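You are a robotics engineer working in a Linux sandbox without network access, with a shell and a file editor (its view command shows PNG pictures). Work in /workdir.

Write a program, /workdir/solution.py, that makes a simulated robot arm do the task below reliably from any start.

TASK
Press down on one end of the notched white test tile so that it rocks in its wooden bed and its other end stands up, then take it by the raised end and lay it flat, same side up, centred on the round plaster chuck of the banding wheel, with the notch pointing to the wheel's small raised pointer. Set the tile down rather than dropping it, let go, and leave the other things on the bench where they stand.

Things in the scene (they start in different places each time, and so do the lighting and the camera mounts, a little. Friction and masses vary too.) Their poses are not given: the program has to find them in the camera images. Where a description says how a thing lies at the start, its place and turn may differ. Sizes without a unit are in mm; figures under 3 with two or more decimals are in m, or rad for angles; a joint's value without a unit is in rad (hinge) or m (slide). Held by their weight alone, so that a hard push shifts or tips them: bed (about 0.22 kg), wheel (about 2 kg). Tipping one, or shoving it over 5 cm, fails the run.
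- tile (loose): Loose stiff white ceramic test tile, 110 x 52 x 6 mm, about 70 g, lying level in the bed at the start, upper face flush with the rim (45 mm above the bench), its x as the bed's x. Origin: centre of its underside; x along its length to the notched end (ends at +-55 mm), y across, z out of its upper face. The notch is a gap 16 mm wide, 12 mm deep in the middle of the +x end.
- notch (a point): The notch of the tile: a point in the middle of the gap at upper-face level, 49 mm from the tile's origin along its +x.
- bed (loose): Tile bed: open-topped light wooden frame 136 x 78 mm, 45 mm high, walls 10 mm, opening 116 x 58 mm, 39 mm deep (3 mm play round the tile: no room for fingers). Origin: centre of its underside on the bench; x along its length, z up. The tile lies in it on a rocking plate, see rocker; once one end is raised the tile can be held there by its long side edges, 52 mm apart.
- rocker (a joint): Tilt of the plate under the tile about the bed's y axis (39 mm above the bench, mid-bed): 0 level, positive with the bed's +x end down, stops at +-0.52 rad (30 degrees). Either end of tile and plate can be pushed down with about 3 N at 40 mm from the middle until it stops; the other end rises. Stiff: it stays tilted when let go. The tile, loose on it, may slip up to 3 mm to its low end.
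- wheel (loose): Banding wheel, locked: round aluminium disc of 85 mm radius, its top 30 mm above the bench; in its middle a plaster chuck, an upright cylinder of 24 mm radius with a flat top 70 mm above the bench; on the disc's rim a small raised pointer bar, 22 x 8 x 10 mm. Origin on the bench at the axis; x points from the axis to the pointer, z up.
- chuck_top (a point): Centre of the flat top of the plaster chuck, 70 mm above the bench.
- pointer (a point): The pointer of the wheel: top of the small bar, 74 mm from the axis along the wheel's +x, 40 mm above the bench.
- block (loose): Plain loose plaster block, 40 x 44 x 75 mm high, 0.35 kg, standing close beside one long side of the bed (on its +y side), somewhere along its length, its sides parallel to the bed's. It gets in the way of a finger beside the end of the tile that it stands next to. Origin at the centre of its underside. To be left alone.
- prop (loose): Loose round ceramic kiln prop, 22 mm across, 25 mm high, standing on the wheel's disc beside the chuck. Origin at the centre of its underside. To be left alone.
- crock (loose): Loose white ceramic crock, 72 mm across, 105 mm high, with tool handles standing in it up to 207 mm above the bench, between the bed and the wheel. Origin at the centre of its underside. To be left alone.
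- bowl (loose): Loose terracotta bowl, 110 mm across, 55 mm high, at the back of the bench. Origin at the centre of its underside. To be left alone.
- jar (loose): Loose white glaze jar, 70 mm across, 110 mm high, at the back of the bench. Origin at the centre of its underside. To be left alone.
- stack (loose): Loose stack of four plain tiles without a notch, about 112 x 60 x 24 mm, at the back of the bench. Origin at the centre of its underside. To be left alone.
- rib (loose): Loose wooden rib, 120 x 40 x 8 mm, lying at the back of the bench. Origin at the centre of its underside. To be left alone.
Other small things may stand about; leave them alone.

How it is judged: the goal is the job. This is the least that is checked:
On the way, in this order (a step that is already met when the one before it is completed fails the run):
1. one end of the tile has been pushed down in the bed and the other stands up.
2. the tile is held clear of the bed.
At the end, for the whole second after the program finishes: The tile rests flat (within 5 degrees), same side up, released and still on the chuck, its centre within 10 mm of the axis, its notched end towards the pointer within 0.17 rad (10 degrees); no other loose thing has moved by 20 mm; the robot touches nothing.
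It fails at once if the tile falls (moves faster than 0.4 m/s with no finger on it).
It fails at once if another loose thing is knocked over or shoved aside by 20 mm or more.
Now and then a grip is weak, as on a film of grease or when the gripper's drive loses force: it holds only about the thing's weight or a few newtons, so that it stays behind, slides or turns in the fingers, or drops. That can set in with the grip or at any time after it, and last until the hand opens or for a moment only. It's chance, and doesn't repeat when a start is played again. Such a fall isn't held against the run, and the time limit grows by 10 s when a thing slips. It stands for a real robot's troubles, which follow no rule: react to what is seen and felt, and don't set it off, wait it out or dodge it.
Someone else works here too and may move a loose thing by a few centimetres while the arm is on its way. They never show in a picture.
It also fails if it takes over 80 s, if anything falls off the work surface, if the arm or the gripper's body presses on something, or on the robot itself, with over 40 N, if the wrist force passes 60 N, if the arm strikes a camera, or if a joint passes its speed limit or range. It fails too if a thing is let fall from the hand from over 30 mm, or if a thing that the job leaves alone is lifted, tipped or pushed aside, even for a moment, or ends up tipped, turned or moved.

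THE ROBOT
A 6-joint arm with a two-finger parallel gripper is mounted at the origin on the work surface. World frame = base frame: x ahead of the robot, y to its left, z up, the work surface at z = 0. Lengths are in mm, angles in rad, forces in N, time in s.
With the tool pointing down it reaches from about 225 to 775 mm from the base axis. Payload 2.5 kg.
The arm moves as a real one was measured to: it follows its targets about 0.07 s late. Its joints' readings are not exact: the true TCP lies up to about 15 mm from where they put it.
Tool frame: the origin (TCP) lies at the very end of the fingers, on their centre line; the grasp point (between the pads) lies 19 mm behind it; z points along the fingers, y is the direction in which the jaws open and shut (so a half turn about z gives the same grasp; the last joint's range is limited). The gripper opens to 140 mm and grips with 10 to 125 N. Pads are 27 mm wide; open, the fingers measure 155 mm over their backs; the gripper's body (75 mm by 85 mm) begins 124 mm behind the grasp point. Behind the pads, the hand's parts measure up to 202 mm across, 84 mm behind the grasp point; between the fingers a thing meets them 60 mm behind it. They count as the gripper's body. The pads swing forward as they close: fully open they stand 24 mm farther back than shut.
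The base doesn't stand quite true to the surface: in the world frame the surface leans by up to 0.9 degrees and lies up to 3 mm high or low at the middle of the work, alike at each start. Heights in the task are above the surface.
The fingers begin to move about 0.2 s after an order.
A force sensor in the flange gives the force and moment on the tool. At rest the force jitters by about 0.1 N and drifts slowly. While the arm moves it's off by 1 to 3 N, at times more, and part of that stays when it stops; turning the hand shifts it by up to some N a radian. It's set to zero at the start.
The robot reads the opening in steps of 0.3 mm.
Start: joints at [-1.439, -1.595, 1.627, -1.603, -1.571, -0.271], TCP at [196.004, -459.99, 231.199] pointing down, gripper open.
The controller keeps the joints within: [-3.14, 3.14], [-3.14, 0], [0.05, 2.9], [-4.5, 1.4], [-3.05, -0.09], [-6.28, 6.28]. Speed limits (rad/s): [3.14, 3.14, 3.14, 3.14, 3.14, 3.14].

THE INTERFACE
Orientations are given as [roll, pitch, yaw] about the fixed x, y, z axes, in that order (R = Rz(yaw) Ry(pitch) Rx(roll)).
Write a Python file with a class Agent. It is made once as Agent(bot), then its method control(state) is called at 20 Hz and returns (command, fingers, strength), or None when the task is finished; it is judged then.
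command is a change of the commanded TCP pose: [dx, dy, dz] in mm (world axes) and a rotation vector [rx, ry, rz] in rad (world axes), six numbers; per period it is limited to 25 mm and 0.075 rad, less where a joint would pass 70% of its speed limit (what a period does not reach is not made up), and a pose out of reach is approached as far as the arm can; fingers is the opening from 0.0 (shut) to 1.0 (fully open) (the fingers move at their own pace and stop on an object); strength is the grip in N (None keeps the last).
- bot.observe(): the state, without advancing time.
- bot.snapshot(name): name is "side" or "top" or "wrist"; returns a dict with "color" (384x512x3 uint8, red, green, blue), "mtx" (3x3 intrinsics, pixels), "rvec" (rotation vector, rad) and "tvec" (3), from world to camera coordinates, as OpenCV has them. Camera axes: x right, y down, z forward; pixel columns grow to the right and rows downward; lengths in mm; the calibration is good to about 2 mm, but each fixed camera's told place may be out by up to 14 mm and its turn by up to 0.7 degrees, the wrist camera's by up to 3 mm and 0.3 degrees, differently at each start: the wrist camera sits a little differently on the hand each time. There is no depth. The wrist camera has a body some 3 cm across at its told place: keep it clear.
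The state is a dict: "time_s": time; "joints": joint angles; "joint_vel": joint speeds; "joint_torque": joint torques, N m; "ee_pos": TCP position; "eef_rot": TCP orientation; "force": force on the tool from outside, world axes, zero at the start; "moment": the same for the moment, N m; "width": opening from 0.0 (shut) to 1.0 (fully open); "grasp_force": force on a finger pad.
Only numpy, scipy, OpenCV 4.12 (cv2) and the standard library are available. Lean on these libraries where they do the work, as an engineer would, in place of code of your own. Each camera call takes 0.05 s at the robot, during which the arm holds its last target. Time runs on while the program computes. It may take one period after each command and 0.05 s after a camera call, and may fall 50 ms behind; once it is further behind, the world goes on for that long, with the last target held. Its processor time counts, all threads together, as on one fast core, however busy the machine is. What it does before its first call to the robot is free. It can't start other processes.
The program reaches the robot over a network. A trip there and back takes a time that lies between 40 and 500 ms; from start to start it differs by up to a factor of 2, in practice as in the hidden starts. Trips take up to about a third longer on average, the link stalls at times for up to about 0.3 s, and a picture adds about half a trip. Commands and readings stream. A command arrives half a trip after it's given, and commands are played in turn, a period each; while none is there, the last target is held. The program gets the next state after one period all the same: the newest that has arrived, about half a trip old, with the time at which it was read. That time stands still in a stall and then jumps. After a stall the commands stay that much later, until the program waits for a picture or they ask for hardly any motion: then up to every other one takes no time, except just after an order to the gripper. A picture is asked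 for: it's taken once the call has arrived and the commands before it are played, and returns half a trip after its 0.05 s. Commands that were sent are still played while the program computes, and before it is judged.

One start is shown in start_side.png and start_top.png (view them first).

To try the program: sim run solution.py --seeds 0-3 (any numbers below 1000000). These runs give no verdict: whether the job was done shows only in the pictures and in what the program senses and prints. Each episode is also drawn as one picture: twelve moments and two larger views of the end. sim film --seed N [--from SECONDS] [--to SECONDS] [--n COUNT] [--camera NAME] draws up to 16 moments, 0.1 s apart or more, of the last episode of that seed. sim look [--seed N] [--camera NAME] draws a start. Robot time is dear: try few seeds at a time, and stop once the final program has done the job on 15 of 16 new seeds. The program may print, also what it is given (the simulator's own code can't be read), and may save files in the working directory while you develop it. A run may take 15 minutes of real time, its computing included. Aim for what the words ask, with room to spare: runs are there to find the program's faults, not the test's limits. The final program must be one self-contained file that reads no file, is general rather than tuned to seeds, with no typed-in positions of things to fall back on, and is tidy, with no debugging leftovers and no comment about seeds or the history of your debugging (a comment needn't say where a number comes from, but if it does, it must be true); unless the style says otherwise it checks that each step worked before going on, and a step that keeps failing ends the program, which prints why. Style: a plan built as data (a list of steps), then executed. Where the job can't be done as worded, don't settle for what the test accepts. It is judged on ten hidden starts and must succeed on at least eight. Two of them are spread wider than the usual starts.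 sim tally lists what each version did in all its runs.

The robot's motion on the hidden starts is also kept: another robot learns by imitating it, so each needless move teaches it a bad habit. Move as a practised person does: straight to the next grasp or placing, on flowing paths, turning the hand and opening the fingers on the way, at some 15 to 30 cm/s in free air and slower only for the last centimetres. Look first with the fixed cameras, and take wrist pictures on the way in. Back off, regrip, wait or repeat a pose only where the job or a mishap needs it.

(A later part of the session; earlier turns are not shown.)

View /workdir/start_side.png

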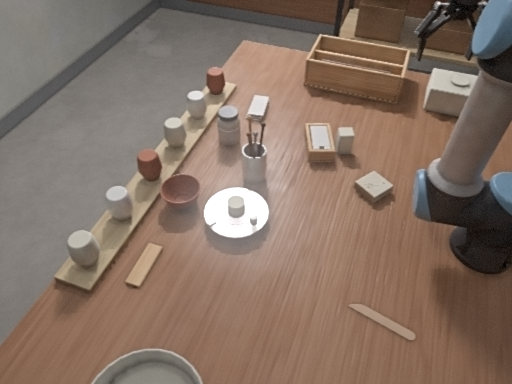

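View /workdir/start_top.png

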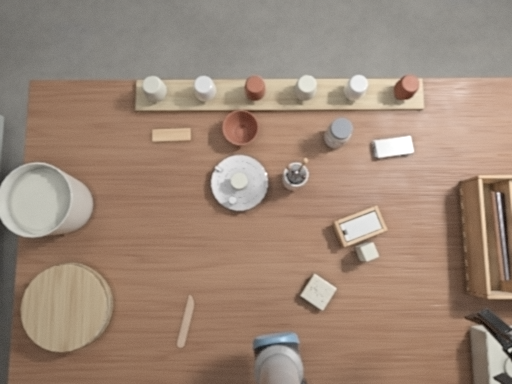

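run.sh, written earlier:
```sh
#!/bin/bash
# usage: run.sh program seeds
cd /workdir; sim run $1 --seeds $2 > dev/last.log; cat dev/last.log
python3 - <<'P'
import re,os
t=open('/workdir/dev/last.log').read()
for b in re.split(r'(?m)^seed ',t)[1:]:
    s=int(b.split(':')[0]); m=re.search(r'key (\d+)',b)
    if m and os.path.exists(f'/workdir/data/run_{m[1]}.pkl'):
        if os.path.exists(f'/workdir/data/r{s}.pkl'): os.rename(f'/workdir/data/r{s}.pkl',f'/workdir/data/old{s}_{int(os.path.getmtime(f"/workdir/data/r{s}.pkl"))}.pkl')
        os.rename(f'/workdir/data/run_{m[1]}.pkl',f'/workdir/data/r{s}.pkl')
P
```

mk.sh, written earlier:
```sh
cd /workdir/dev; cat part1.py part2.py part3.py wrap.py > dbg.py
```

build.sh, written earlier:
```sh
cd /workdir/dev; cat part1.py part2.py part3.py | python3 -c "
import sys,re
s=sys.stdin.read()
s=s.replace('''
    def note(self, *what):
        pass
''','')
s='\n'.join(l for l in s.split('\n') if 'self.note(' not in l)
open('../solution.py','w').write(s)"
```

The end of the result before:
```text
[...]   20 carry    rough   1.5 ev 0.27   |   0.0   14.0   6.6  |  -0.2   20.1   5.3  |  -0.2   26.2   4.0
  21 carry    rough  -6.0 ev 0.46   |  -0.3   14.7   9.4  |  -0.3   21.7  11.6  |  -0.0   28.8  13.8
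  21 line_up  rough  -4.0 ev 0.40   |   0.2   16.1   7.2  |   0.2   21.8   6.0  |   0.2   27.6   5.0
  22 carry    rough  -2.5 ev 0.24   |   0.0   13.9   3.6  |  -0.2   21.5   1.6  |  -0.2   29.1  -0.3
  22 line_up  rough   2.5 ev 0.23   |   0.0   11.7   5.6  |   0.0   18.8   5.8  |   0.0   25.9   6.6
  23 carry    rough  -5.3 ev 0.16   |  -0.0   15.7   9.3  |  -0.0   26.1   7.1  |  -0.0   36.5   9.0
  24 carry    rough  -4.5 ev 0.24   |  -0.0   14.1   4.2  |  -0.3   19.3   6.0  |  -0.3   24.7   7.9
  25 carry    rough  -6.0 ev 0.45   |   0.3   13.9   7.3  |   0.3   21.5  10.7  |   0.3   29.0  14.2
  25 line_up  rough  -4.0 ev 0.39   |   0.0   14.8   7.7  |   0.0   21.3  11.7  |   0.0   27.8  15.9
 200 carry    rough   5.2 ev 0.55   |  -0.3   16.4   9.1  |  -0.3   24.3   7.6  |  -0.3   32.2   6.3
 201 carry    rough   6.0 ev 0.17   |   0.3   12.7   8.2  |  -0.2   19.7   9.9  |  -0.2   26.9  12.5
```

```bash
cd /workdir/dev && python3 - <<'P'
s=open('part1.py').read()
i=s.index('def pointer_bearing')
s=s[:i]+'''def pointer_bearing(view, wheel, rough):
    """The bar's bearing, given a rough one that may be its shadow's.

    Its top is lighter than the strips on either side, and its tip stands out against the bench.
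    """
    bearings = rough + np.radians(np.arange(-10, 10.1, 0.25))
    frames = frame(np.c_[np.tile(wheel[:3], (len(bearings), 1)), bearings, 0 * bearings, 0 * bearings])

    def side_contrasts(xs):
        a, b, c, d = (blueness(view.colors(apply(frames, box(xs, (y,), (POINTER_Z,))))).mean(1)
                      for y in (-5.5, -2.5, 2.5, 5.5))
        falls = np.array([b - a, c - d])
        return np.sign(falls) * np.sqrt(abs(falls))

    return bearings[np.argmax(side_contrasts(range(65, 82, 2)).sum(0) + side_contrasts((83, 84, 85)).min(0))]
'''
open('part1.py','w').write(s)
s=open('part3.py').read()
old='''        if evidence.max() > POINTER_CLEAR and abs(wrap(BEARINGS[evidence.argmax()] - wheel[3])) > 0.12:
'''
new='''        bearing = pointer_bearing(view, wheel, BEARINGS[evidence.argmax()])
        if evidence.max() > POINTER_CLEAR and abs(wrap(bearing - wheel[3])) > 0.07:
'''
assert old in s
open('part3.py','w').write(s.replace(old,new))
P
sh build.sh; sh mk.sh; cat > t17.py <<'P'
from t15 import *
truth={21:6,200:-5.5,201:-6}
for c in cases:
    if c[1]=='let_go': continue
    v=mkview(c); w=c[6]; ev=pointer_evidence(v,w)
    if ev.max()>POINTER_CLEAR: print(c[0],c[1],round(np.degrees(wrap(pointer_bearing(v,w,BEARINGS[ev.argmax()])-w[3]))-truth.get(c[0],0),1),end='; ')
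P
python3 t17.py; cd ..; grep -n -B3 -- '---- paths' solution.py; awk 'length>120' solution.py
```

```text
0 carry 0.3; 1 carry 0.0; 2 carry 0.5; 3 carry -0.0; 4 carry -0.0; 5 carry 0.2; 6 carry 0.0; 6 line_up 0.0; 10 carry -0.3; 103 carry -0.5; 156 carry -0.2; 156 line_up 0.0; 20 carry -0.2; 21 carry -0.3; 21 line_up 0.2; 22 carry -0.2; 22 line_up 0.0; 23 carry -0.0; 24 carry -0.3; 25 carry 0.3; 25 line_up 0.0; 200 carry -0.3; 201 carry -0.2; 201 line_up -0.5; 453-    return bearings[np.argmax(side_contrasts(range(65, 82, 2)).sum(0) + side_contrasts((83, 84, 85)).min(0))]
454-
455-
456:# ---------------------------------------------------------------- paths
```

```bash
cd /workdir && sim run solution.py --seeds 204-207 && python3 dev/crop.py 204 205 206 207
```

View /workdir/pics/a.png

```text
seed 204: ran (15.87 s, 0.09 s of it while the program computed)
  peaks (forces smoothed over 0.04 s; joint_speed as a share of its limit): {'wrist_N': 11.68, 'joint_speed': 0.27}
  printed:
    The tile lies on the chuck, 0.9 mm from the axis.
seed 205: ran (16.15 s, 0.09 s of it while the program computed)
  peaks (forces smoothed over 0.04 s; joint_speed as a share of its limit): {'wrist_N': 9.76, 'joint_speed': 0.35}
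  printed:
    The tile lies on the chuck, 0.3 mm from the axis.
seed 206: ran (16.02 s, 0.11 s of it while the program computed)
  peaks (forces smoothed over 0.04 s; joint_speed as a share of its limit): {'wrist_N': 6.39, 'joint_speed': 0.42}
  printed:
    The tile lies on the chuck, 0.2 mm from the axis.
seed 207: ran (15.31 s)
  peaks (forces smoothed over 0.04 s; joint_speed as a share of its limit): {'wrist_N': 9.0, 'joint_speed': 0.35}
  printed:
    The tile lies on the chuck, 0.6 mm from the axis.
seed 204 drawn, picture: /workdir/pics/film_46_204.png
seed 205 drawn, picture: /workdir/pics/film_46_205.png
seed 206 drawn, picture: /workdir/pics/film_46_206.png
seed 207 drawn, picture: /workdir/pics/film_46_207.png
4 run
```

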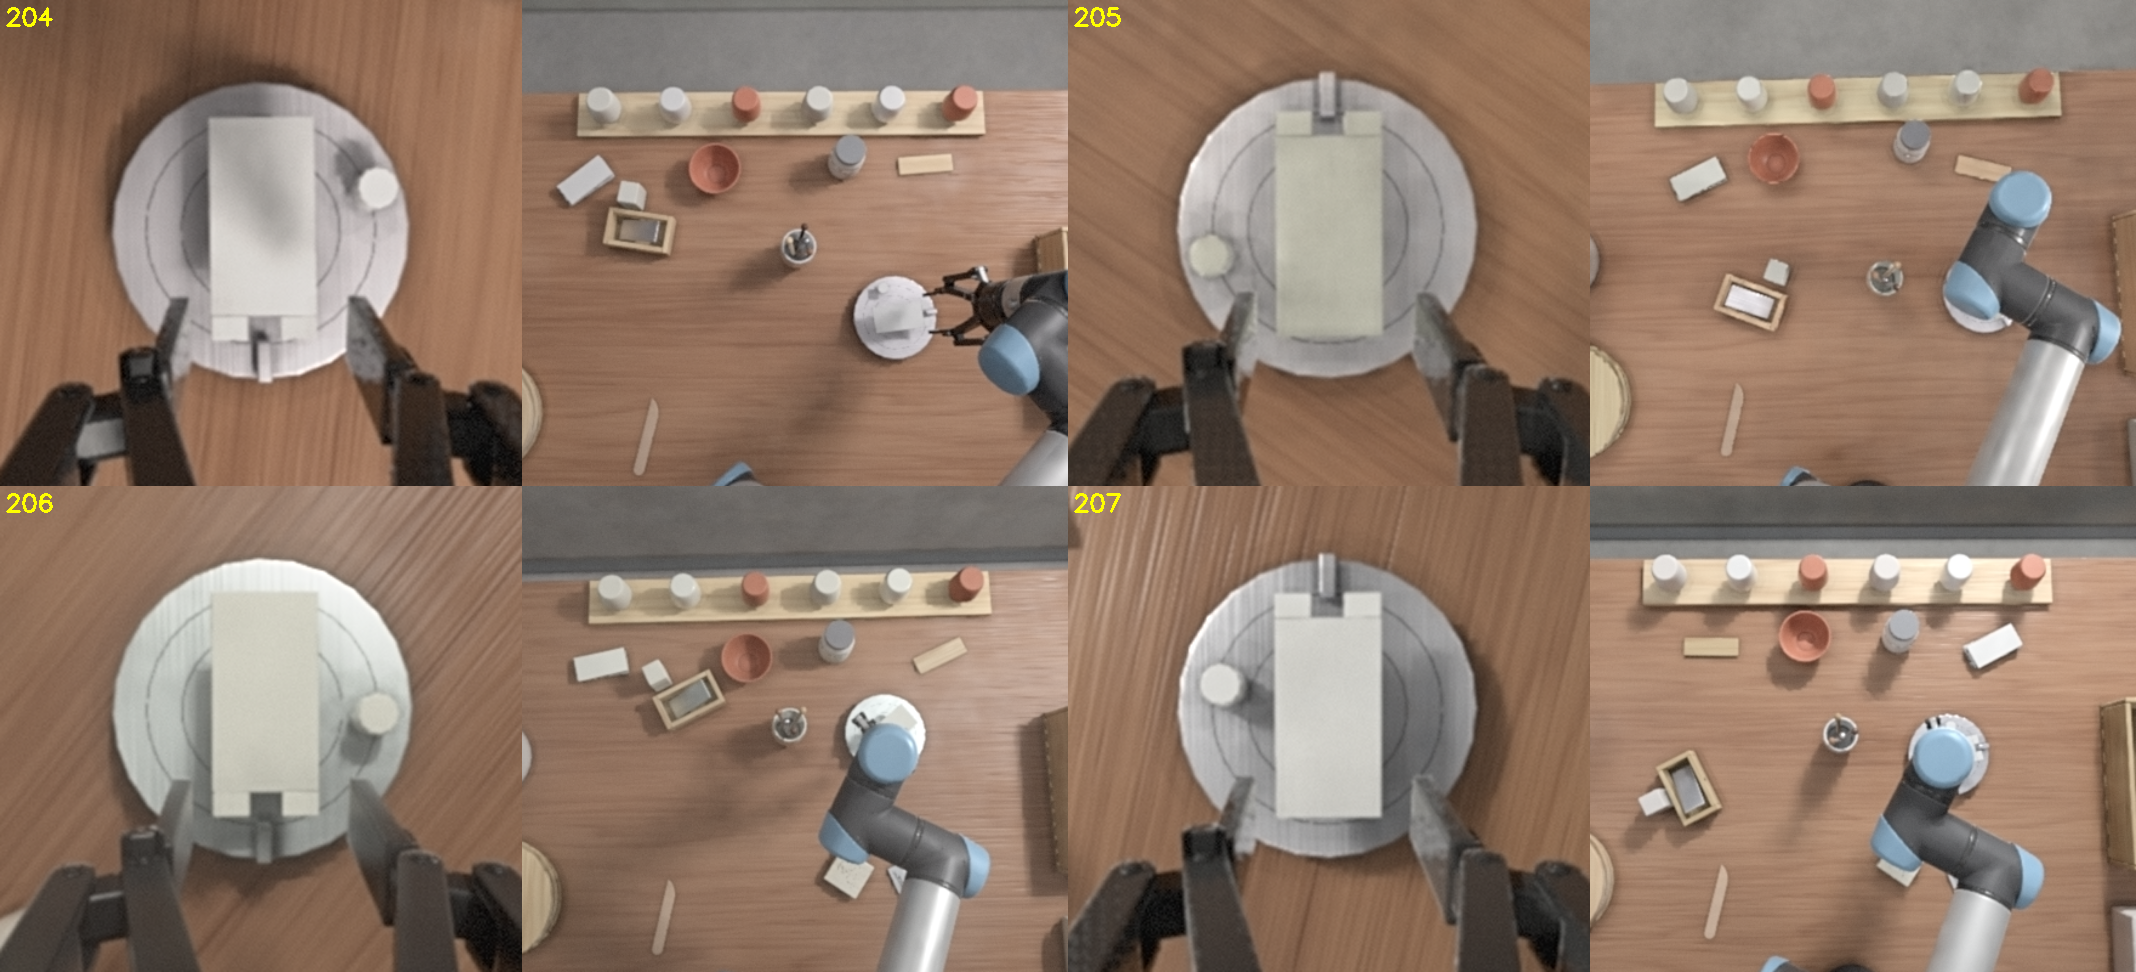

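```bash
cd /workdir && sim run solution.py --seeds 208-211 && python3 dev/crop.py 208 209 210 211; sim tally | tail -3
```

View /workdir/pics/a.png

```text
seed 208: ran (15.9 s, 0.13 s of it while the program computed)
  peaks (forces smoothed over 0.04 s; joint_speed as a share of its limit): {'wrist_N': 6.01, 'joint_speed': 0.57}
  printed:
    The tile lies on the chuck, 0.7 mm from the axis.
seed 209: ran (14.15 s, 0.1 s of it while the program computed)
  peaks (forces smoothed over 0.04 s; joint_speed as a share of its limit): {'wrist_N': 9.0, 'joint_speed': 0.45}
  printed:
    The tile lies on the chuck, 0.3 mm from the axis.
seed 210: ran (21.35 s, 0.25 s of it while the program computed)
  peaks (forces smoothed over 0.04 s; joint_speed as a share of its limit): {'wrist_N': 14.5, 'joint_speed': 0.45}
  printed:
    Setback at 'let go': the tile does not lie true on the chuck.
    The tile lies on the chuck, 0.2 mm from the axis.
seed 211: ran (16.4 s, 0.1 s of it while the program computed)
  peaks (forces smoothed over 0.04 s; joint_speed as a share of its limit): {'wrist_N': 12.29, 'joint_speed': 0.28}
  printed:
    The tile lies on the chuck, 0.5 mm from the axis.
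seed 208 drawn, picture: /workdir/pics/film_50_208.png
seed 209 drawn, picture: /workdir/pics/film_50_209.png
seed 210 drawn, picture: /workdir/pics/film_50_210.png
seed 211 drawn, picture: /workdir/pics/film_50_211.png
4 run
version 14, solution.py: 4 runs, on seeds 200-203; peak wrist force 11 N, highest fall 0 mm, largest shift of a thing to be left alone 0 mm
version 15, dev/dbg.py: 2 runs, on seeds 200-201; peak wrist force 9 N, highest fall 0 mm, largest shift of a thing to be left alone 0 mm
version 16, solution.py as it stands: 8 runs, on seeds 204-211; peak wrist force 14 N, highest fall 0 mm, largest shift of a thing to be left alone 0 mm
```

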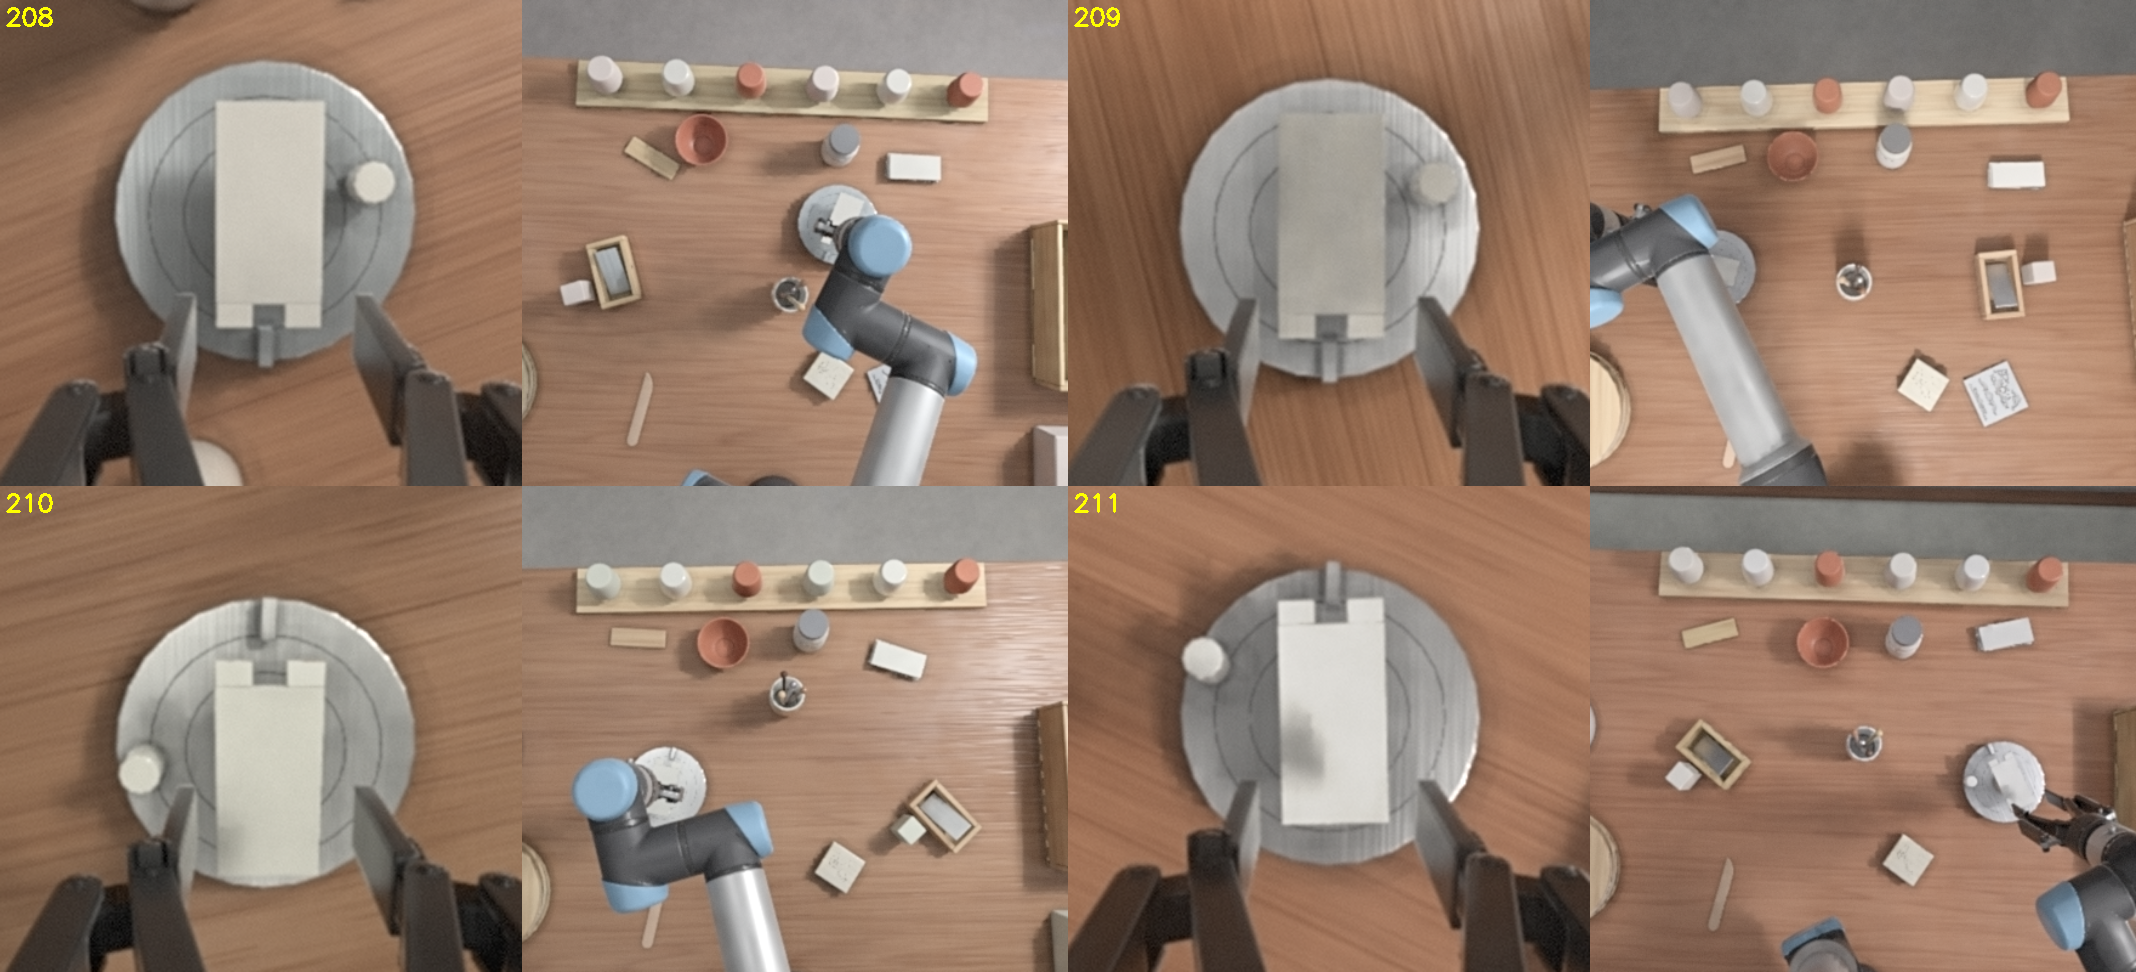

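```bash
cd /workdir && sim film --seed 210 --from 10.5 --to 16.5 --n 12 --camera wrist
```

```text
picture: /workdir/pics/part_4_210.png
```

View /workdir/pics/part_4_210.png

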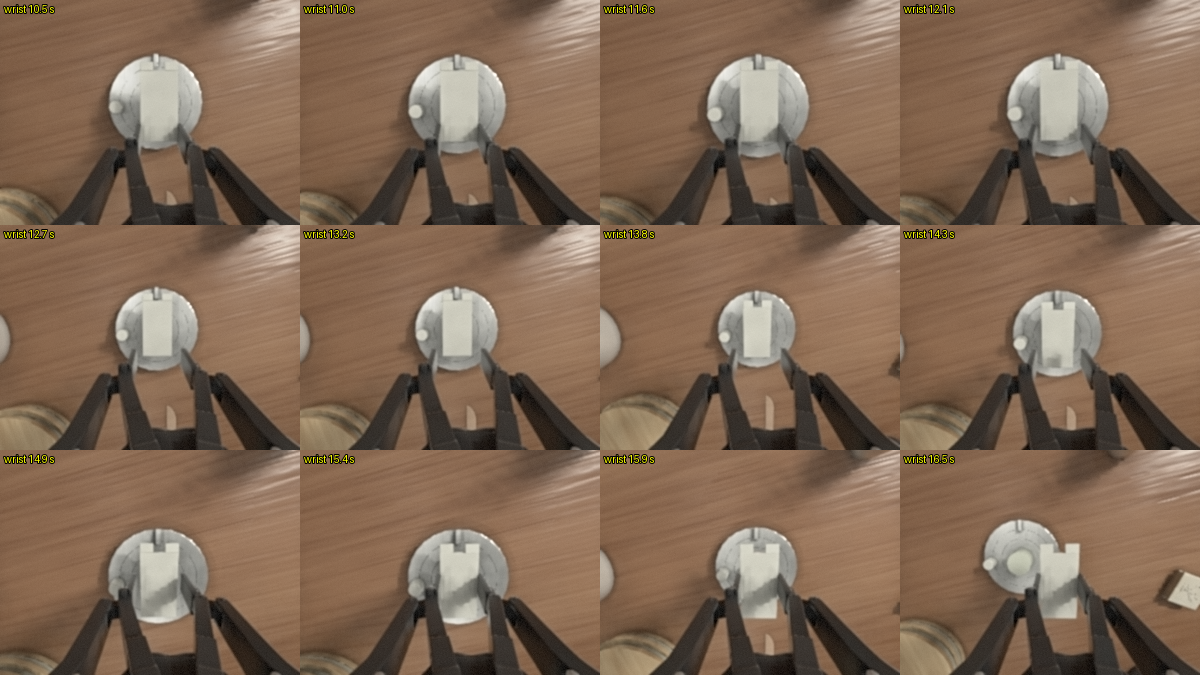

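```bash
cd /workdir/dev && ./run.sh dev/dbg.py 210
```

```text
seed 210: ran (14.4 s, 0.23 s of it while the program computed)
  peaks (forces smoothed over 0.04 s; joint_speed as a share of its limit): {'wrist_N': 10.7, 'joint_speed': 0.44}
  printed:
    0.00 pads [-0.814 -2.863  1.455] 1.0
    2.69 bed [ 394.492 -330.503   53.092    0.743   -0.003   -0.   ] 1.0 [ 1.899 20.279 14.092  0.002 -0.003 -0.   ]
    2.69 block [33.722 74.731 36.   ] [-0.871 -2.295  0.   ] 0.674 1
    4.23 touch 58.876 59.092 44.389
    5.38 tilted [-1.35  -0.031 -1.411 -0.018 -0.005  0.01 ] 0.947
    9.16 held [41.444  0.176 -4.975  0.004  0.243 -0.   ] 0.945 [ 1.363  0.176 -1.249  0.004 -0.015 -0.   ]
    9.16 wheel [467.066 253.03    5.738   6.043  -0.     -0.   ] 0.417 0.034 350 344
    10.88 held [41.978  0.061 -4.275  0.018  0.332  0.   ] 0.633 [ 0.535 -0.115  0.7    0.014  0.089  0.   ]
    10.88 wheel2 [466.916 255.399   8.702   6.043  -0.     -0.   ] 0.958 [-0.15   2.369  2.963 -0.    -0.    -0.   ]
    11.58 laid 2.269 1.0
    12.84 final [-0.3    0.051 -0.714 -0.015  0.001  0.002] 0.875
    The tile lies on the chuck, 0.3 mm from the axis.
    key 32120 survey 0.0, go_to_bed 0.0, press 2.7, go_to_raised_end 4.2, take 5.4, carry 6.3, line_up 9.2, set_down 10.9, let_go 11.6
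seed 210 drawn, picture: /workdir/pics/film_51_210.png
1 run
```

```bash
cd /workdir/dev && cat > t18.py <<'P'
from lib import *
log,sh=run(210); ims=[]
for x in sh:
    if x[0] in('line_up','let_go') and x[1]=='wrist':
        iw,ih,h=views(x); m=x[4]; n=int(m['notch']); o=tile_outline(n)
        if x[0]=='line_up':
            f=fit_tile(ih,o,m['held'],(3,1,3,.01,.05,.01),5,True); v=ih; print(f,m['held'],fit_edges(ih,o,m['held'],(3,1,3,.01,.05,.01),(3,2,2),blueness,True))
        else:
            goal=m['wheel']+[0,0,70,0 if n>0 else np.pi,0,0]; f=fit_tile(iw,o,goal,(5,5,2,.1,.02,.02),6,True); v=iw;print(f,goal)
        ims+=[draw(v,np.zeros((0,3))+0,(85,265,196,336),4,False) if 0 else cv2.resize(v.image[85:265,196:336,::-1].astype('u1'),None,fx=4,fy=4,interpolation=cv2.INTER_CUBIC),draw(v,apply(frame(f.pose),o[:,0]),(85,265,196,336),4)]
cv2.imwrite('../pics/a.png',np.hstack(ims))
P
python3 t18.py
```

View /workdir/pics/a.png

```text
Fit(pose=array([30.388, -0.347, -0.361,  0.014,  0.217, -0.   ]), support=np.float64(0.5662650602409639)) [41.444  0.176 -4.975  0.004  0.243 -0.   ] Fit(pose=array([41.42 , -0.05 , -4.781,  0.015,  0.238, -0.001]), support=np.float64(0.6923076923076923))
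Fit(pose=array([466.717, 255.56 ,  79.468,   6.028,   0.001,   0.002]), support=np.float64(0.875)) [466.916 255.399  78.702   6.043  -0.     -0.   ]
```

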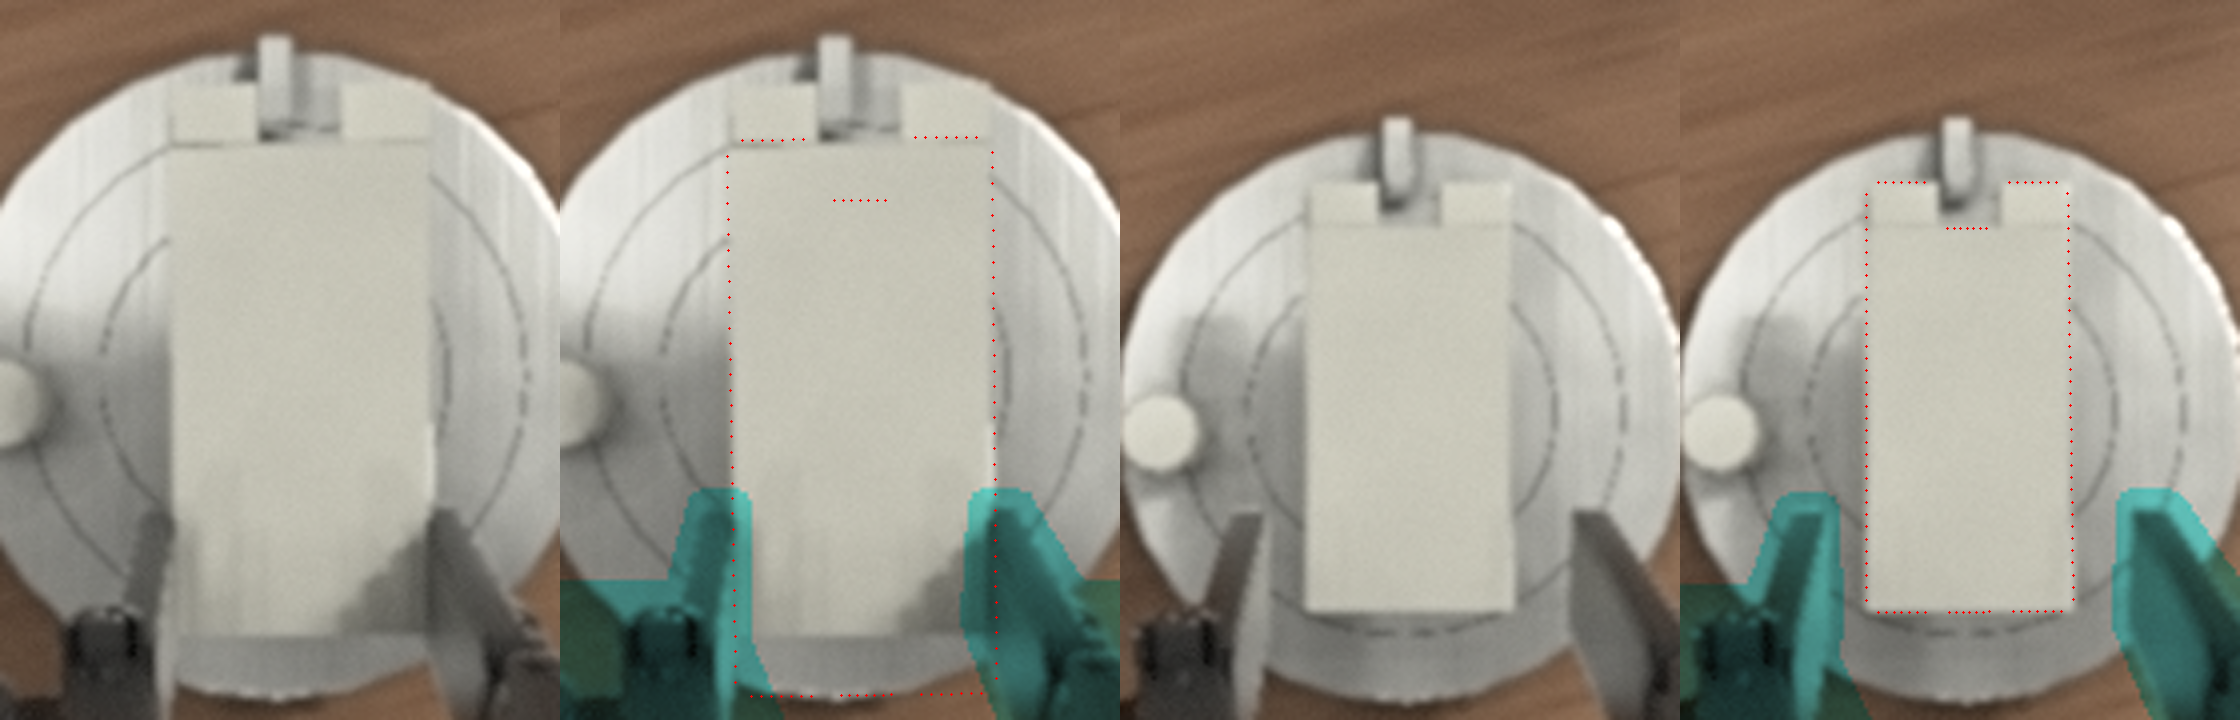

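```bash
cd /workdir/dev && cp part1.py part1_old.py && python3 - <<'P'
s=open('part1.py').read()
old='''    fits = [fit_edges(view, outline, shifted(pose, slide), spread, (3, 2, 2), blueness, either_way)
            for slide in slides[likely][np.argsort(-scores[likely])[:3]]]
    return max(fits, key=lambda fit: fit.support)
'''
new='''    starts = [guess] + [shifted(pose, slide) for slide in slides[likely][np.argsort(-scores[likely])[:3]]]
    fits = [fit_edges(view, outline, start, spread, (3, 2, 2), blueness, either_way) for start in starts]
    return max(fits, key=lambda fit: fit.support)
'''
assert old in s
open('part1.py','w').write(s.replace(old,new))
P
cat > t19.py <<'P'
import sys
from lib import *
import lib
if len(sys.argv)>1: exec(open(sys.argv[1]).read())
rng=np.random.default_rng(0); tot=0;bad=0;low=0
for s in (1,2,3,4,5,6,10,103,156,20,21,22,23,24,25,200,201,210):
    log,sh=run(s); out='%4d'%s
    for tag in('line_up','let_go'):
        x=[x for x in sh if x[0]==tag and x[1]=='wrist'][-1]
        iw,ih,h=views(x); m=x[4]; n=int(m['notch']); o=tile_outline(n)
        if tag=='line_up': v,g,sp,r=ih,m['held'],(3,1,3,.01,.05,.01),5
        else: v,g,sp,r=iw,m['wheel']+[0,0,70,0 if n>0 else np.pi,0,0],(5,5,2,.1,.02,.02),6
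        f=fit_tile(v,o,g,sp,r,True); ref=f.pose
        nb=0; sup=[]; nb2=0; img=v.image.copy()
        for k in range(12):
            v.image=img+rng.normal(0,1.5,img.shape).astype('f4')
            gg=shifted(ref,*rng.normal(0,(1,.4,1)),pitch=rng.normal(0,.01)); ff=fit_tile(v,o,gg,sp,r,True)
            nb+=abs(relative(ff.pose,ref)[0])>4; sup.append(ff.support)
            gg=shifted(ref,rng.choice([-12,-8,8,12])); ff=fit_tile(v,o,gg,sp,r,True); nb2+=abs(relative(ff.pose,ref)[0])>4
        out+=' | %s %.2f min %.2f bad %d/%d'%(np.round(relative(f.pose,g)[[0,2,4]],2),f.support,min(sup),nb,nb2)
    print(out)
P
echo OLD; python3 t19.py part1_old.py; echo NEW; python3 t19.py
```

```text
OLD
   1 | [11.5  -1.54 -0.01] 0.88 min 0.86 bad 0/0 | [10.92  3.42 -0.01] 0.95 min 0.95 bad 0/0
   2 | [11.72 -2.16 -0.  ] 1.00 min 0.94 bad 0/0 | [11.47  3.93 -0.01] 1.00 min 0.99 bad 0/0
   3 | [ 0.14 -0.83 -0.02] 0.98 min 0.98 bad 0/0 | [ 0.06 -1.36  0.01] 1.00 min 0.99 bad 0/0
   4 | [ 0.11 -0.24 -0.01] 0.85 min 0.78 bad 0/0 | [-0.11  0.44  0.01] 1.00 min 0.99 bad 0/0
   5 | [ 0.07 -0.91 -0.01] 0.99 min 0.99 bad 0/0 | [-0.41 -0.11  0.01] 1.00 min 1.00 bad 0/0
   6 | [-0.1  -0.65  0.02] 1.00 min 1.00 bad 0/0 | [0.65 0.47 0.  ] 1.00 min 1.00 bad 0/0
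  10 | [ 0.33 -1.08 -0.02] 0.96 min 0.94 bad 0/0 | [-0.77  1.58  0.  ] 1.00 min 1.00 bad 0/0
 103 | [ 0.6  -1.02  0.03] 0.91 min 0.67 bad 3/2 | [-0.28 -0.93 -0.  ] 0.94 min 0.91 bad 0/0
 156 | [ 0.08 -0.16  0.01] 0.89 min 0.87 bad 0/0 | [0.19 0.22 0.  ] 0.86 min 0.85 bad 0/0
  20 | [-0.06 -0.62  0.01] 0.93 min 0.91 bad 0/0 | [ 0.1   0.15 -0.  ] 1.00 min 0.98 bad 0/0
  21 | [-0.07  0.15  0.  ] 0.89 min 0.89 bad 0/0 | [ 0.4   0.62 -0.01] 1.00 min 0.98 bad 0/0
  22 | [ 0.29 -0.7   0.03] 0.93 min 0.91 bad 0/0 | [-0.01  0.7  -0.  ] 0.80 min 0.79 bad 0/0
  23 | [-0.07 -1.36  0.02] 0.89 min 0.83 bad 0/0 | [-0.52 -1.21 -0.01] 0.80 min 0.79 bad 0/0
  24 | [1.04 0.05 0.03] 0.71 min 0.67 bad 0/0 | [-0.91 -0.72 -0.02] 0.98 min 0.98 bad 0/0
  25 | [ 0.08  0.7  -0.02] 0.91 min 0.90 bad 0/0 | [-0.15  0.41  0.01] 1.00 min 0.98 bad 0/0
 200 | [ 0.36 -1.54  0.01] 0.81 min 0.78 bad 0/0 | [ 0.24  0.46 -0.  ] 0.83 min 0.81 bad 0/0
 201 | [-0.29  0.4   0.  ] 1.00 min 1.00 bad 0/0 | [-0.22  0.02 -0.01] 0.81 min 0.67 bad 5/8
 210 | [-11.84   1.82  -0.03] 0.57 min 0.53 bad 6/3 | [-0.23  0.77  0.  ] 0.88 min 0.84 bad 0/0
NEW
   1 | [11.5  -1.54 -0.01] 0.88 min 0.86 bad 0/0 | [10.92  3.42 -0.01] 0.95 min 0.95 bad 0/0
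   2 | [11.72 -2.16 -0.  ] 1.00 min 0.95 bad 0/0 | [11.47  3.93 -0.01] 1.00 min 0.99 bad 0/0
   3 | [ 0.16 -0.64 -0.01] 0.98 min 0.98 bad 0/0 | [ 0.05 -1.38  0.01] 1.00 min 0.99 bad 0/0
   4 | [ 0.11 -0.24 -0.01] 0.85 min 0.80 bad 0/0 | [-0.1   0.34  0.  ] 1.00 min 0.99 bad 0/0
   5 | [ 0.1  -0.83 -0.01] 0.99 min 0.98 bad 0/0 | [-0.43 -0.2   0.01] 1.00 min 1.00 bad 0/0
   6 | [-0.09 -0.59  0.02] 1.00 min 1.00 bad 0/0 | [0.64 0.47 0.  ] 1.00 min 1.00 bad 0/0
  10 | [ 0.31 -0.89 -0.02] 0.97 min 0.95 bad 0/0 | [-0.73  1.33 -0.  ] 1.00 min 0.99 bad 0/0
 103 | [ 0.6  -1.02  0.03] 0.91 min 0.87 bad 0/2 | [-0.28 -0.93 -0.  ] 0.94 min 0.92 bad 0/0
 156 | [ 0.03 -0.59  0.01] 0.90 min 0.88 bad 0/0 | [0.18 0.17 0.  ] 0.86 min 0.85 bad 0/0
  20 | [-0.03 -0.43  0.  ] 0.93 min 0.91 bad 0/0 | [ 0.1   0.15 -0.  ] 1.00 min 0.98 bad 0/0
  21 | [-0.08  0.17 -0.  ] 0.89 min 0.89 bad 0/0 | [ 0.39  0.32 -0.01] 1.00 min 0.98 bad 0/0
  22 | [ 0.31 -0.59  0.03] 0.93 min 0.92 bad 0/0 | [-0.28 -0.36  0.  ] 0.83 min 0.79 bad 0/0
  23 | [-0.01 -1.09  0.02] 0.92 min 0.87 bad 0/0 | [-0.52 -1.21 -0.01] 0.80 min 0.79 bad 0/0
  24 | [-0.33 -0.83 -0.01] 0.91 min 0.87 bad 0/0 | [-0.9  -0.75 -0.01] 0.98 min 0.98 bad 0/0
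  25 | [-0.02  0.4  -0.01] 0.91 min 0.91 bad 0/0 | [-0.13  0.48  0.01] 1.00 min 0.98 bad 0/0
 200 | [ 0.3  -0.9   0.01] 0.82 min 0.77 bad 0/0 | [ 0.25  0.4  -0.01] 0.84 min 0.83 bad 0/0
 201 | [-0.27  0.34 -0.  ] 1.00 min 1.00 bad 0/0 | [-0.2  0.3 -0. ] 0.85 min 0.79 bad 0/8
 210 | [-0.07  0.18 -0.01] 0.69 min 0.60 bad 0/6 | [-0.22  0.8  -0.  ] 0.88 min 0.85 bad 0/0
```

```bash
cd /workdir/dev && python3 - <<'P'
s=open('part1.py').read()
# variant A: colour distance for edges of either polarity
a=s.replace('''        profile = feature(sum(view.pixels(scan + k * along[:, None]) for k in (-1, 0, 1)) / 3)
        fall, offsets = profile[:, :-4] - profile[:, 4:], offsets[2:-2]
        fall = abs(fall) if either_way else fall
''','''        colors = sum(view.pixels(scan + k * along[:, None]) for k in (-1, 0, 1)) / 3
        inner, outer, offsets = colors[:, :-4], colors[:, 4:], offsets[2:-2]
        fall = difference(inner, outer) if either_way else feature(inner) - feature(outer)
''').replace('''    inner, outer = (pallor(view.colors(apply(frame(pose), points + k * outward))) for k in (-1, 1))
    fall = abs(inner - outer) if either_way else np.maximum(inner - outer, 0)
''','''    inner, outer = (view.colors(apply(frame(pose), points + k * outward)) for k in (-1, 1))
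    fall = SC * difference(inner, outer) if either_way else np.maximum(pallor(inner) - pallor(outer), 0)
''')
for name,k,sc in (('va',1.5,2),('vb',2.5,2),('vc',1.5,3)):
    open(name+'.py','w').write(a+f'''
SC={sc}
def difference(a,b):
    d=a-b
    return np.hypot(d[...,2],{k}*(d[...,:2].mean(-1)-d[...,2]))
''')
P
for v in va vb vc; do (python3 t19.py $v.py > $v.out &) ; done; sleep 1; wait; while pgrep -f t19.py >/dev/null; do sleep 1; done; for v in va vb vc; do echo $v; cat $v.out; done
```

```text
va
   1 | [11.54 -1.55 -0.01] 0.88 min 0.88 bad 0/0 | [10.92  3.43 -0.01] 0.95 min 0.96 bad 0/0
   2 | [11.72 -2.14 -0.  ] 1.00 min 0.98 bad 0/0 | [11.48  3.98 -0.01] 0.98 min 0.99 bad 0/0
   3 | [ 0.15 -0.61 -0.01] 0.98 min 0.98 bad 0/0 | [ 0.02 -1.23  0.01] 1.00 min 1.00 bad 0/0
   4 | [ 0.11 -0.23 -0.  ] 0.80 min 0.80 bad 0/0 | [-0.1   0.35  0.  ] 1.00 min 1.00 bad 0/0
   5 | [ 0.1  -0.81 -0.01] 1.00 min 0.99 bad 0/0 | [-0.43 -0.19  0.01] 1.00 min 1.00 bad 0/0
   6 | [-0.09 -0.58  0.02] 1.00 min 1.00 bad 0/0 | [0.64 0.47 0.  ] 1.00 min 1.00 bad 0/0
  10 | [ 0.31 -0.89 -0.02] 0.97 min 0.95 bad 0/0 | [-0.73  1.35 -0.  ] 1.00 min 1.00 bad 0/0
 103 | [ 0.56 -1.02  0.03] 0.89 min 0.87 bad 0/0 | [-0.28 -0.8   0.  ] 0.93 min 0.92 bad 0/0
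 156 | [ 0.03 -0.58  0.01] 0.92 min 0.90 bad 0/0 | [0.19 0.16 0.  ] 0.86 min 0.85 bad 0/0
  20 | [-0.03 -0.44  0.  ] 0.93 min 0.92 bad 0/0 | [ 0.1   0.17 -0.01] 1.00 min 1.00 bad 0/0
  21 | [-0.07  0.09  0.  ] 1.00 min 0.99 bad 0/0 | [ 0.39  0.33 -0.01] 1.00 min 0.99 bad 0/0
  22 | [ 0.31 -0.57  0.03] 0.94 min 0.93 bad 0/0 | [-0.27 -0.42  0.  ] 0.90 min 0.88 bad 0/0
  23 | [-0.02 -1.09  0.02] 0.92 min 0.88 bad 0/0 | [-0.51 -1.23 -0.01] 0.80 min 0.80 bad 0/0
  24 | [-0.34 -0.97 -0.  ] 0.92 min 0.86 bad 0/0 | [-0.9  -0.74 -0.01] 0.99 min 0.98 bad 0/0
  25 | [-0.01  0.41 -0.01] 0.91 min 0.91 bad 0/0 | [-0.14  0.39  0.01] 1.00 min 0.98 bad 0/0
 200 | [ 0.29 -0.93  0.01] 0.82 min 0.80 bad 0/0 | [ 0.24  0.43 -0.01] 0.85 min 0.83 bad 0/0
 201 | [-0.28  0.37 -0.  ] 1.00 min 1.00 bad 0/0 | [-0.25  0.33 -0.  ] 0.87 min 0.82 bad 0/0
 210 | [-0.05  0.03 -0.  ] 0.70 min 0.69 bad 0/1 | [-0.24  0.96 -0.  ] 0.88 min 0.87 bad 0/0
vb
   1 | [11.51 -1.63 -0.01] 0.90 min 0.91 bad 0/0 | [10.92  3.44 -0.01] 0.96 min 0.96 bad 0/0
   2 | [11.71 -2.14 -0.  ] 0.99 min 0.98 bad 0/0 | [11.48  4.   -0.01] 0.98 min 0.99 bad 0/0
   3 | [ 0.16 -0.61 -0.01] 0.98 min 0.98 bad 0/0 | [-0.04 -0.97  0.01] 1.00 min 0.99 bad 0/0
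   4 | [ 0.13 -0.16 -0.  ] 0.81 min 0.82 bad 1/1 | [-0.09  0.35  0.  ] 1.00 min 1.00 bad 0/0
   5 | [ 0.1  -0.81 -0.01] 0.99 min 0.99 bad 0/0 | [-0.43 -0.19  0.01] 1.00 min 1.00 bad 0/0
   6 | [-0.09 -0.55  0.02] 1.00 min 1.00 bad 0/0 | [0.64 0.48 0.  ] 1.00 min 1.00 bad 0/0
  10 | [ 0.31 -0.88 -0.02] 0.97 min 0.96 bad 0/0 | [-0.73  1.34 -0.  ] 1.00 min 1.00 bad 0/0
 103 | [ 0.51 -1.09  0.02] 0.90 min 0.87 bad 0/0 | [-0.34 -0.65  0.  ] 0.96 min 0.93 bad 0/0
 156 | [ 0.02 -0.66  0.01] 0.96 min 0.93 bad 0/0 | [0.15 0.38 0.  ] 0.90 min 0.88 bad 0/0
  20 | [-0.03 -0.44  0.  ] 0.93 min 0.92 bad 0/0 | [ 0.1   0.16 -0.01] 1.00 min 0.99 bad 0/0
  21 | [-0.06  0.01 -0.  ] 1.00 min 0.98 bad 0/0 | [ 0.39  0.34 -0.01] 1.00 min 0.99 bad 0/0
  22 | [ 0.31 -0.66  0.03] 0.98 min 0.91 bad 0/0 | [-0.26 -0.27  0.  ] 0.99 min 0.92 bad 0/0
  23 | [ 0.01 -1.04  0.02] 0.92 min 0.88 bad 0/0 | [-0.49 -1.21 -0.01] 0.88 min 0.84 bad 0/0
  24 | [-0.33 -0.81 -0.01] 0.92 min 0.89 bad 0/0 | [-0.88 -0.7  -0.01] 0.99 min 0.98 bad 0/0
  25 | [ 0.01  0.41 -0.01] 0.91 min 0.91 bad 0/0 | [-0.13  0.25  0.01] 0.99 min 0.97 bad 0/0
 200 | [ 0.27 -0.65  0.02] 0.87 min 0.83 bad 0/0 | [ 0.27  0.25 -0.01] 0.97 min 0.89 bad 0/0
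 201 | [-0.29  0.39 -0.  ] 1.00 min 1.00 bad 0/0 | [-0.33  0.33 -0.  ] 0.88 min 0.86 bad 0/0
 210 | [-0.07  0.   -0.  ] 0.81 min 0.76 bad 0/0 | [-0.25  0.85 -0.  ] 0.90 min 0.88 bad 0/0
vc
   1 | [11.54 -1.55 -0.01] 0.88 min 0.88 bad 0/0 | [10.92  3.43 -0.01] 0.95 min 0.96 bad 0/0
   2 | [11.72 -2.14 -0.  ] 1.00 min 0.98 bad 0/0 | [11.48  3.98 -0.01] 0.98 min 0.99 bad 0/0
   3 | [ 0.15 -0.61 -0.01] 0.98 min 0.98 bad 0/0 | [ 0.02 -1.23  0.01] 1.00 min 1.00 bad 0/0
   4 | [ 0.11 -0.23 -0.  ] 0.80 min 0.80 bad 0/0 | [-0.1   0.35  0.  ] 1.00 min 1.00 bad 0/0
   5 | [ 0.1  -0.81 -0.01] 1.00 min 0.99 bad 0/0 | [-0.43 -0.19  0.01] 1.00 min 1.00 bad 0/0
   6 | [-0.09 -0.58  0.02] 1.00 min 1.00 bad 0/0 | [0.64 0.47 0.  ] 1.00 min 1.00 bad 0/0
  10 | [ 0.31 -0.89 -0.02] 0.97 min 0.95 bad 0/0 | [-0.73  1.35 -0.  ] 1.00 min 1.00 bad 0/0
 103 | [ 0.56 -1.02  0.03] 0.89 min 0.87 bad 0/0 | [-0.28 -0.8   0.  ] 0.93 min 0.92 bad 0/0
 156 | [ 0.03 -0.58  0.01] 0.92 min 0.91 bad 0/0 | [0.19 0.16 0.  ] 0.86 min 0.85 bad 0/0
  20 | [-0.03 -0.44  0.  ] 0.93 min 0.92 bad 0/0 | [ 0.1   0.17 -0.01] 1.00 min 1.00 bad 0/0
  21 | [-0.07  0.09  0.  ] 1.00 min 0.99 bad 0/0 | [ 0.39  0.33 -0.01] 1.00 min 0.99 bad 0/0
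  22 | [ 0.31 -0.57  0.03] 0.94 min 0.93 bad 0/0 | [-0.27 -0.42  0.  ] 0.90 min 0.88 bad 0/0
  23 | [-0.02 -1.09  0.02] 0.92 min 0.88 bad 0/0 | [-0.51 -1.23 -0.01] 0.80 min 0.80 bad 0/0
  24 | [-0.34 -0.97 -0.  ] 0.92 min 0.86 bad 0/0 | [-0.9  -0.74 -0.01] 0.99 min 0.98 bad 0/0
  25 | [-0.01  0.41 -0.01] 0.91 min 0.91 bad 0/0 | [-0.14  0.39  0.01] 1.00 min 0.98 bad 0/0
 200 | [ 0.29 -0.93  0.01] 0.82 min 0.80 bad 0/0 | [ 0.24  0.43 -0.01] 0.85 min 0.83 bad 0/0
 201 | [-0.28  0.37 -0.  ] 1.00 min 1.00 bad 0/0 | [-0.21  0.25 -0.  ] 0.86 min 0.83 bad 0/0
 210 | [-0.05  0.03 -0.  ] 0.70 min 0.69 bad 0/1 | [-0.24  0.96 -0.  ] 0.88 min 0.87 bad 0/0
```

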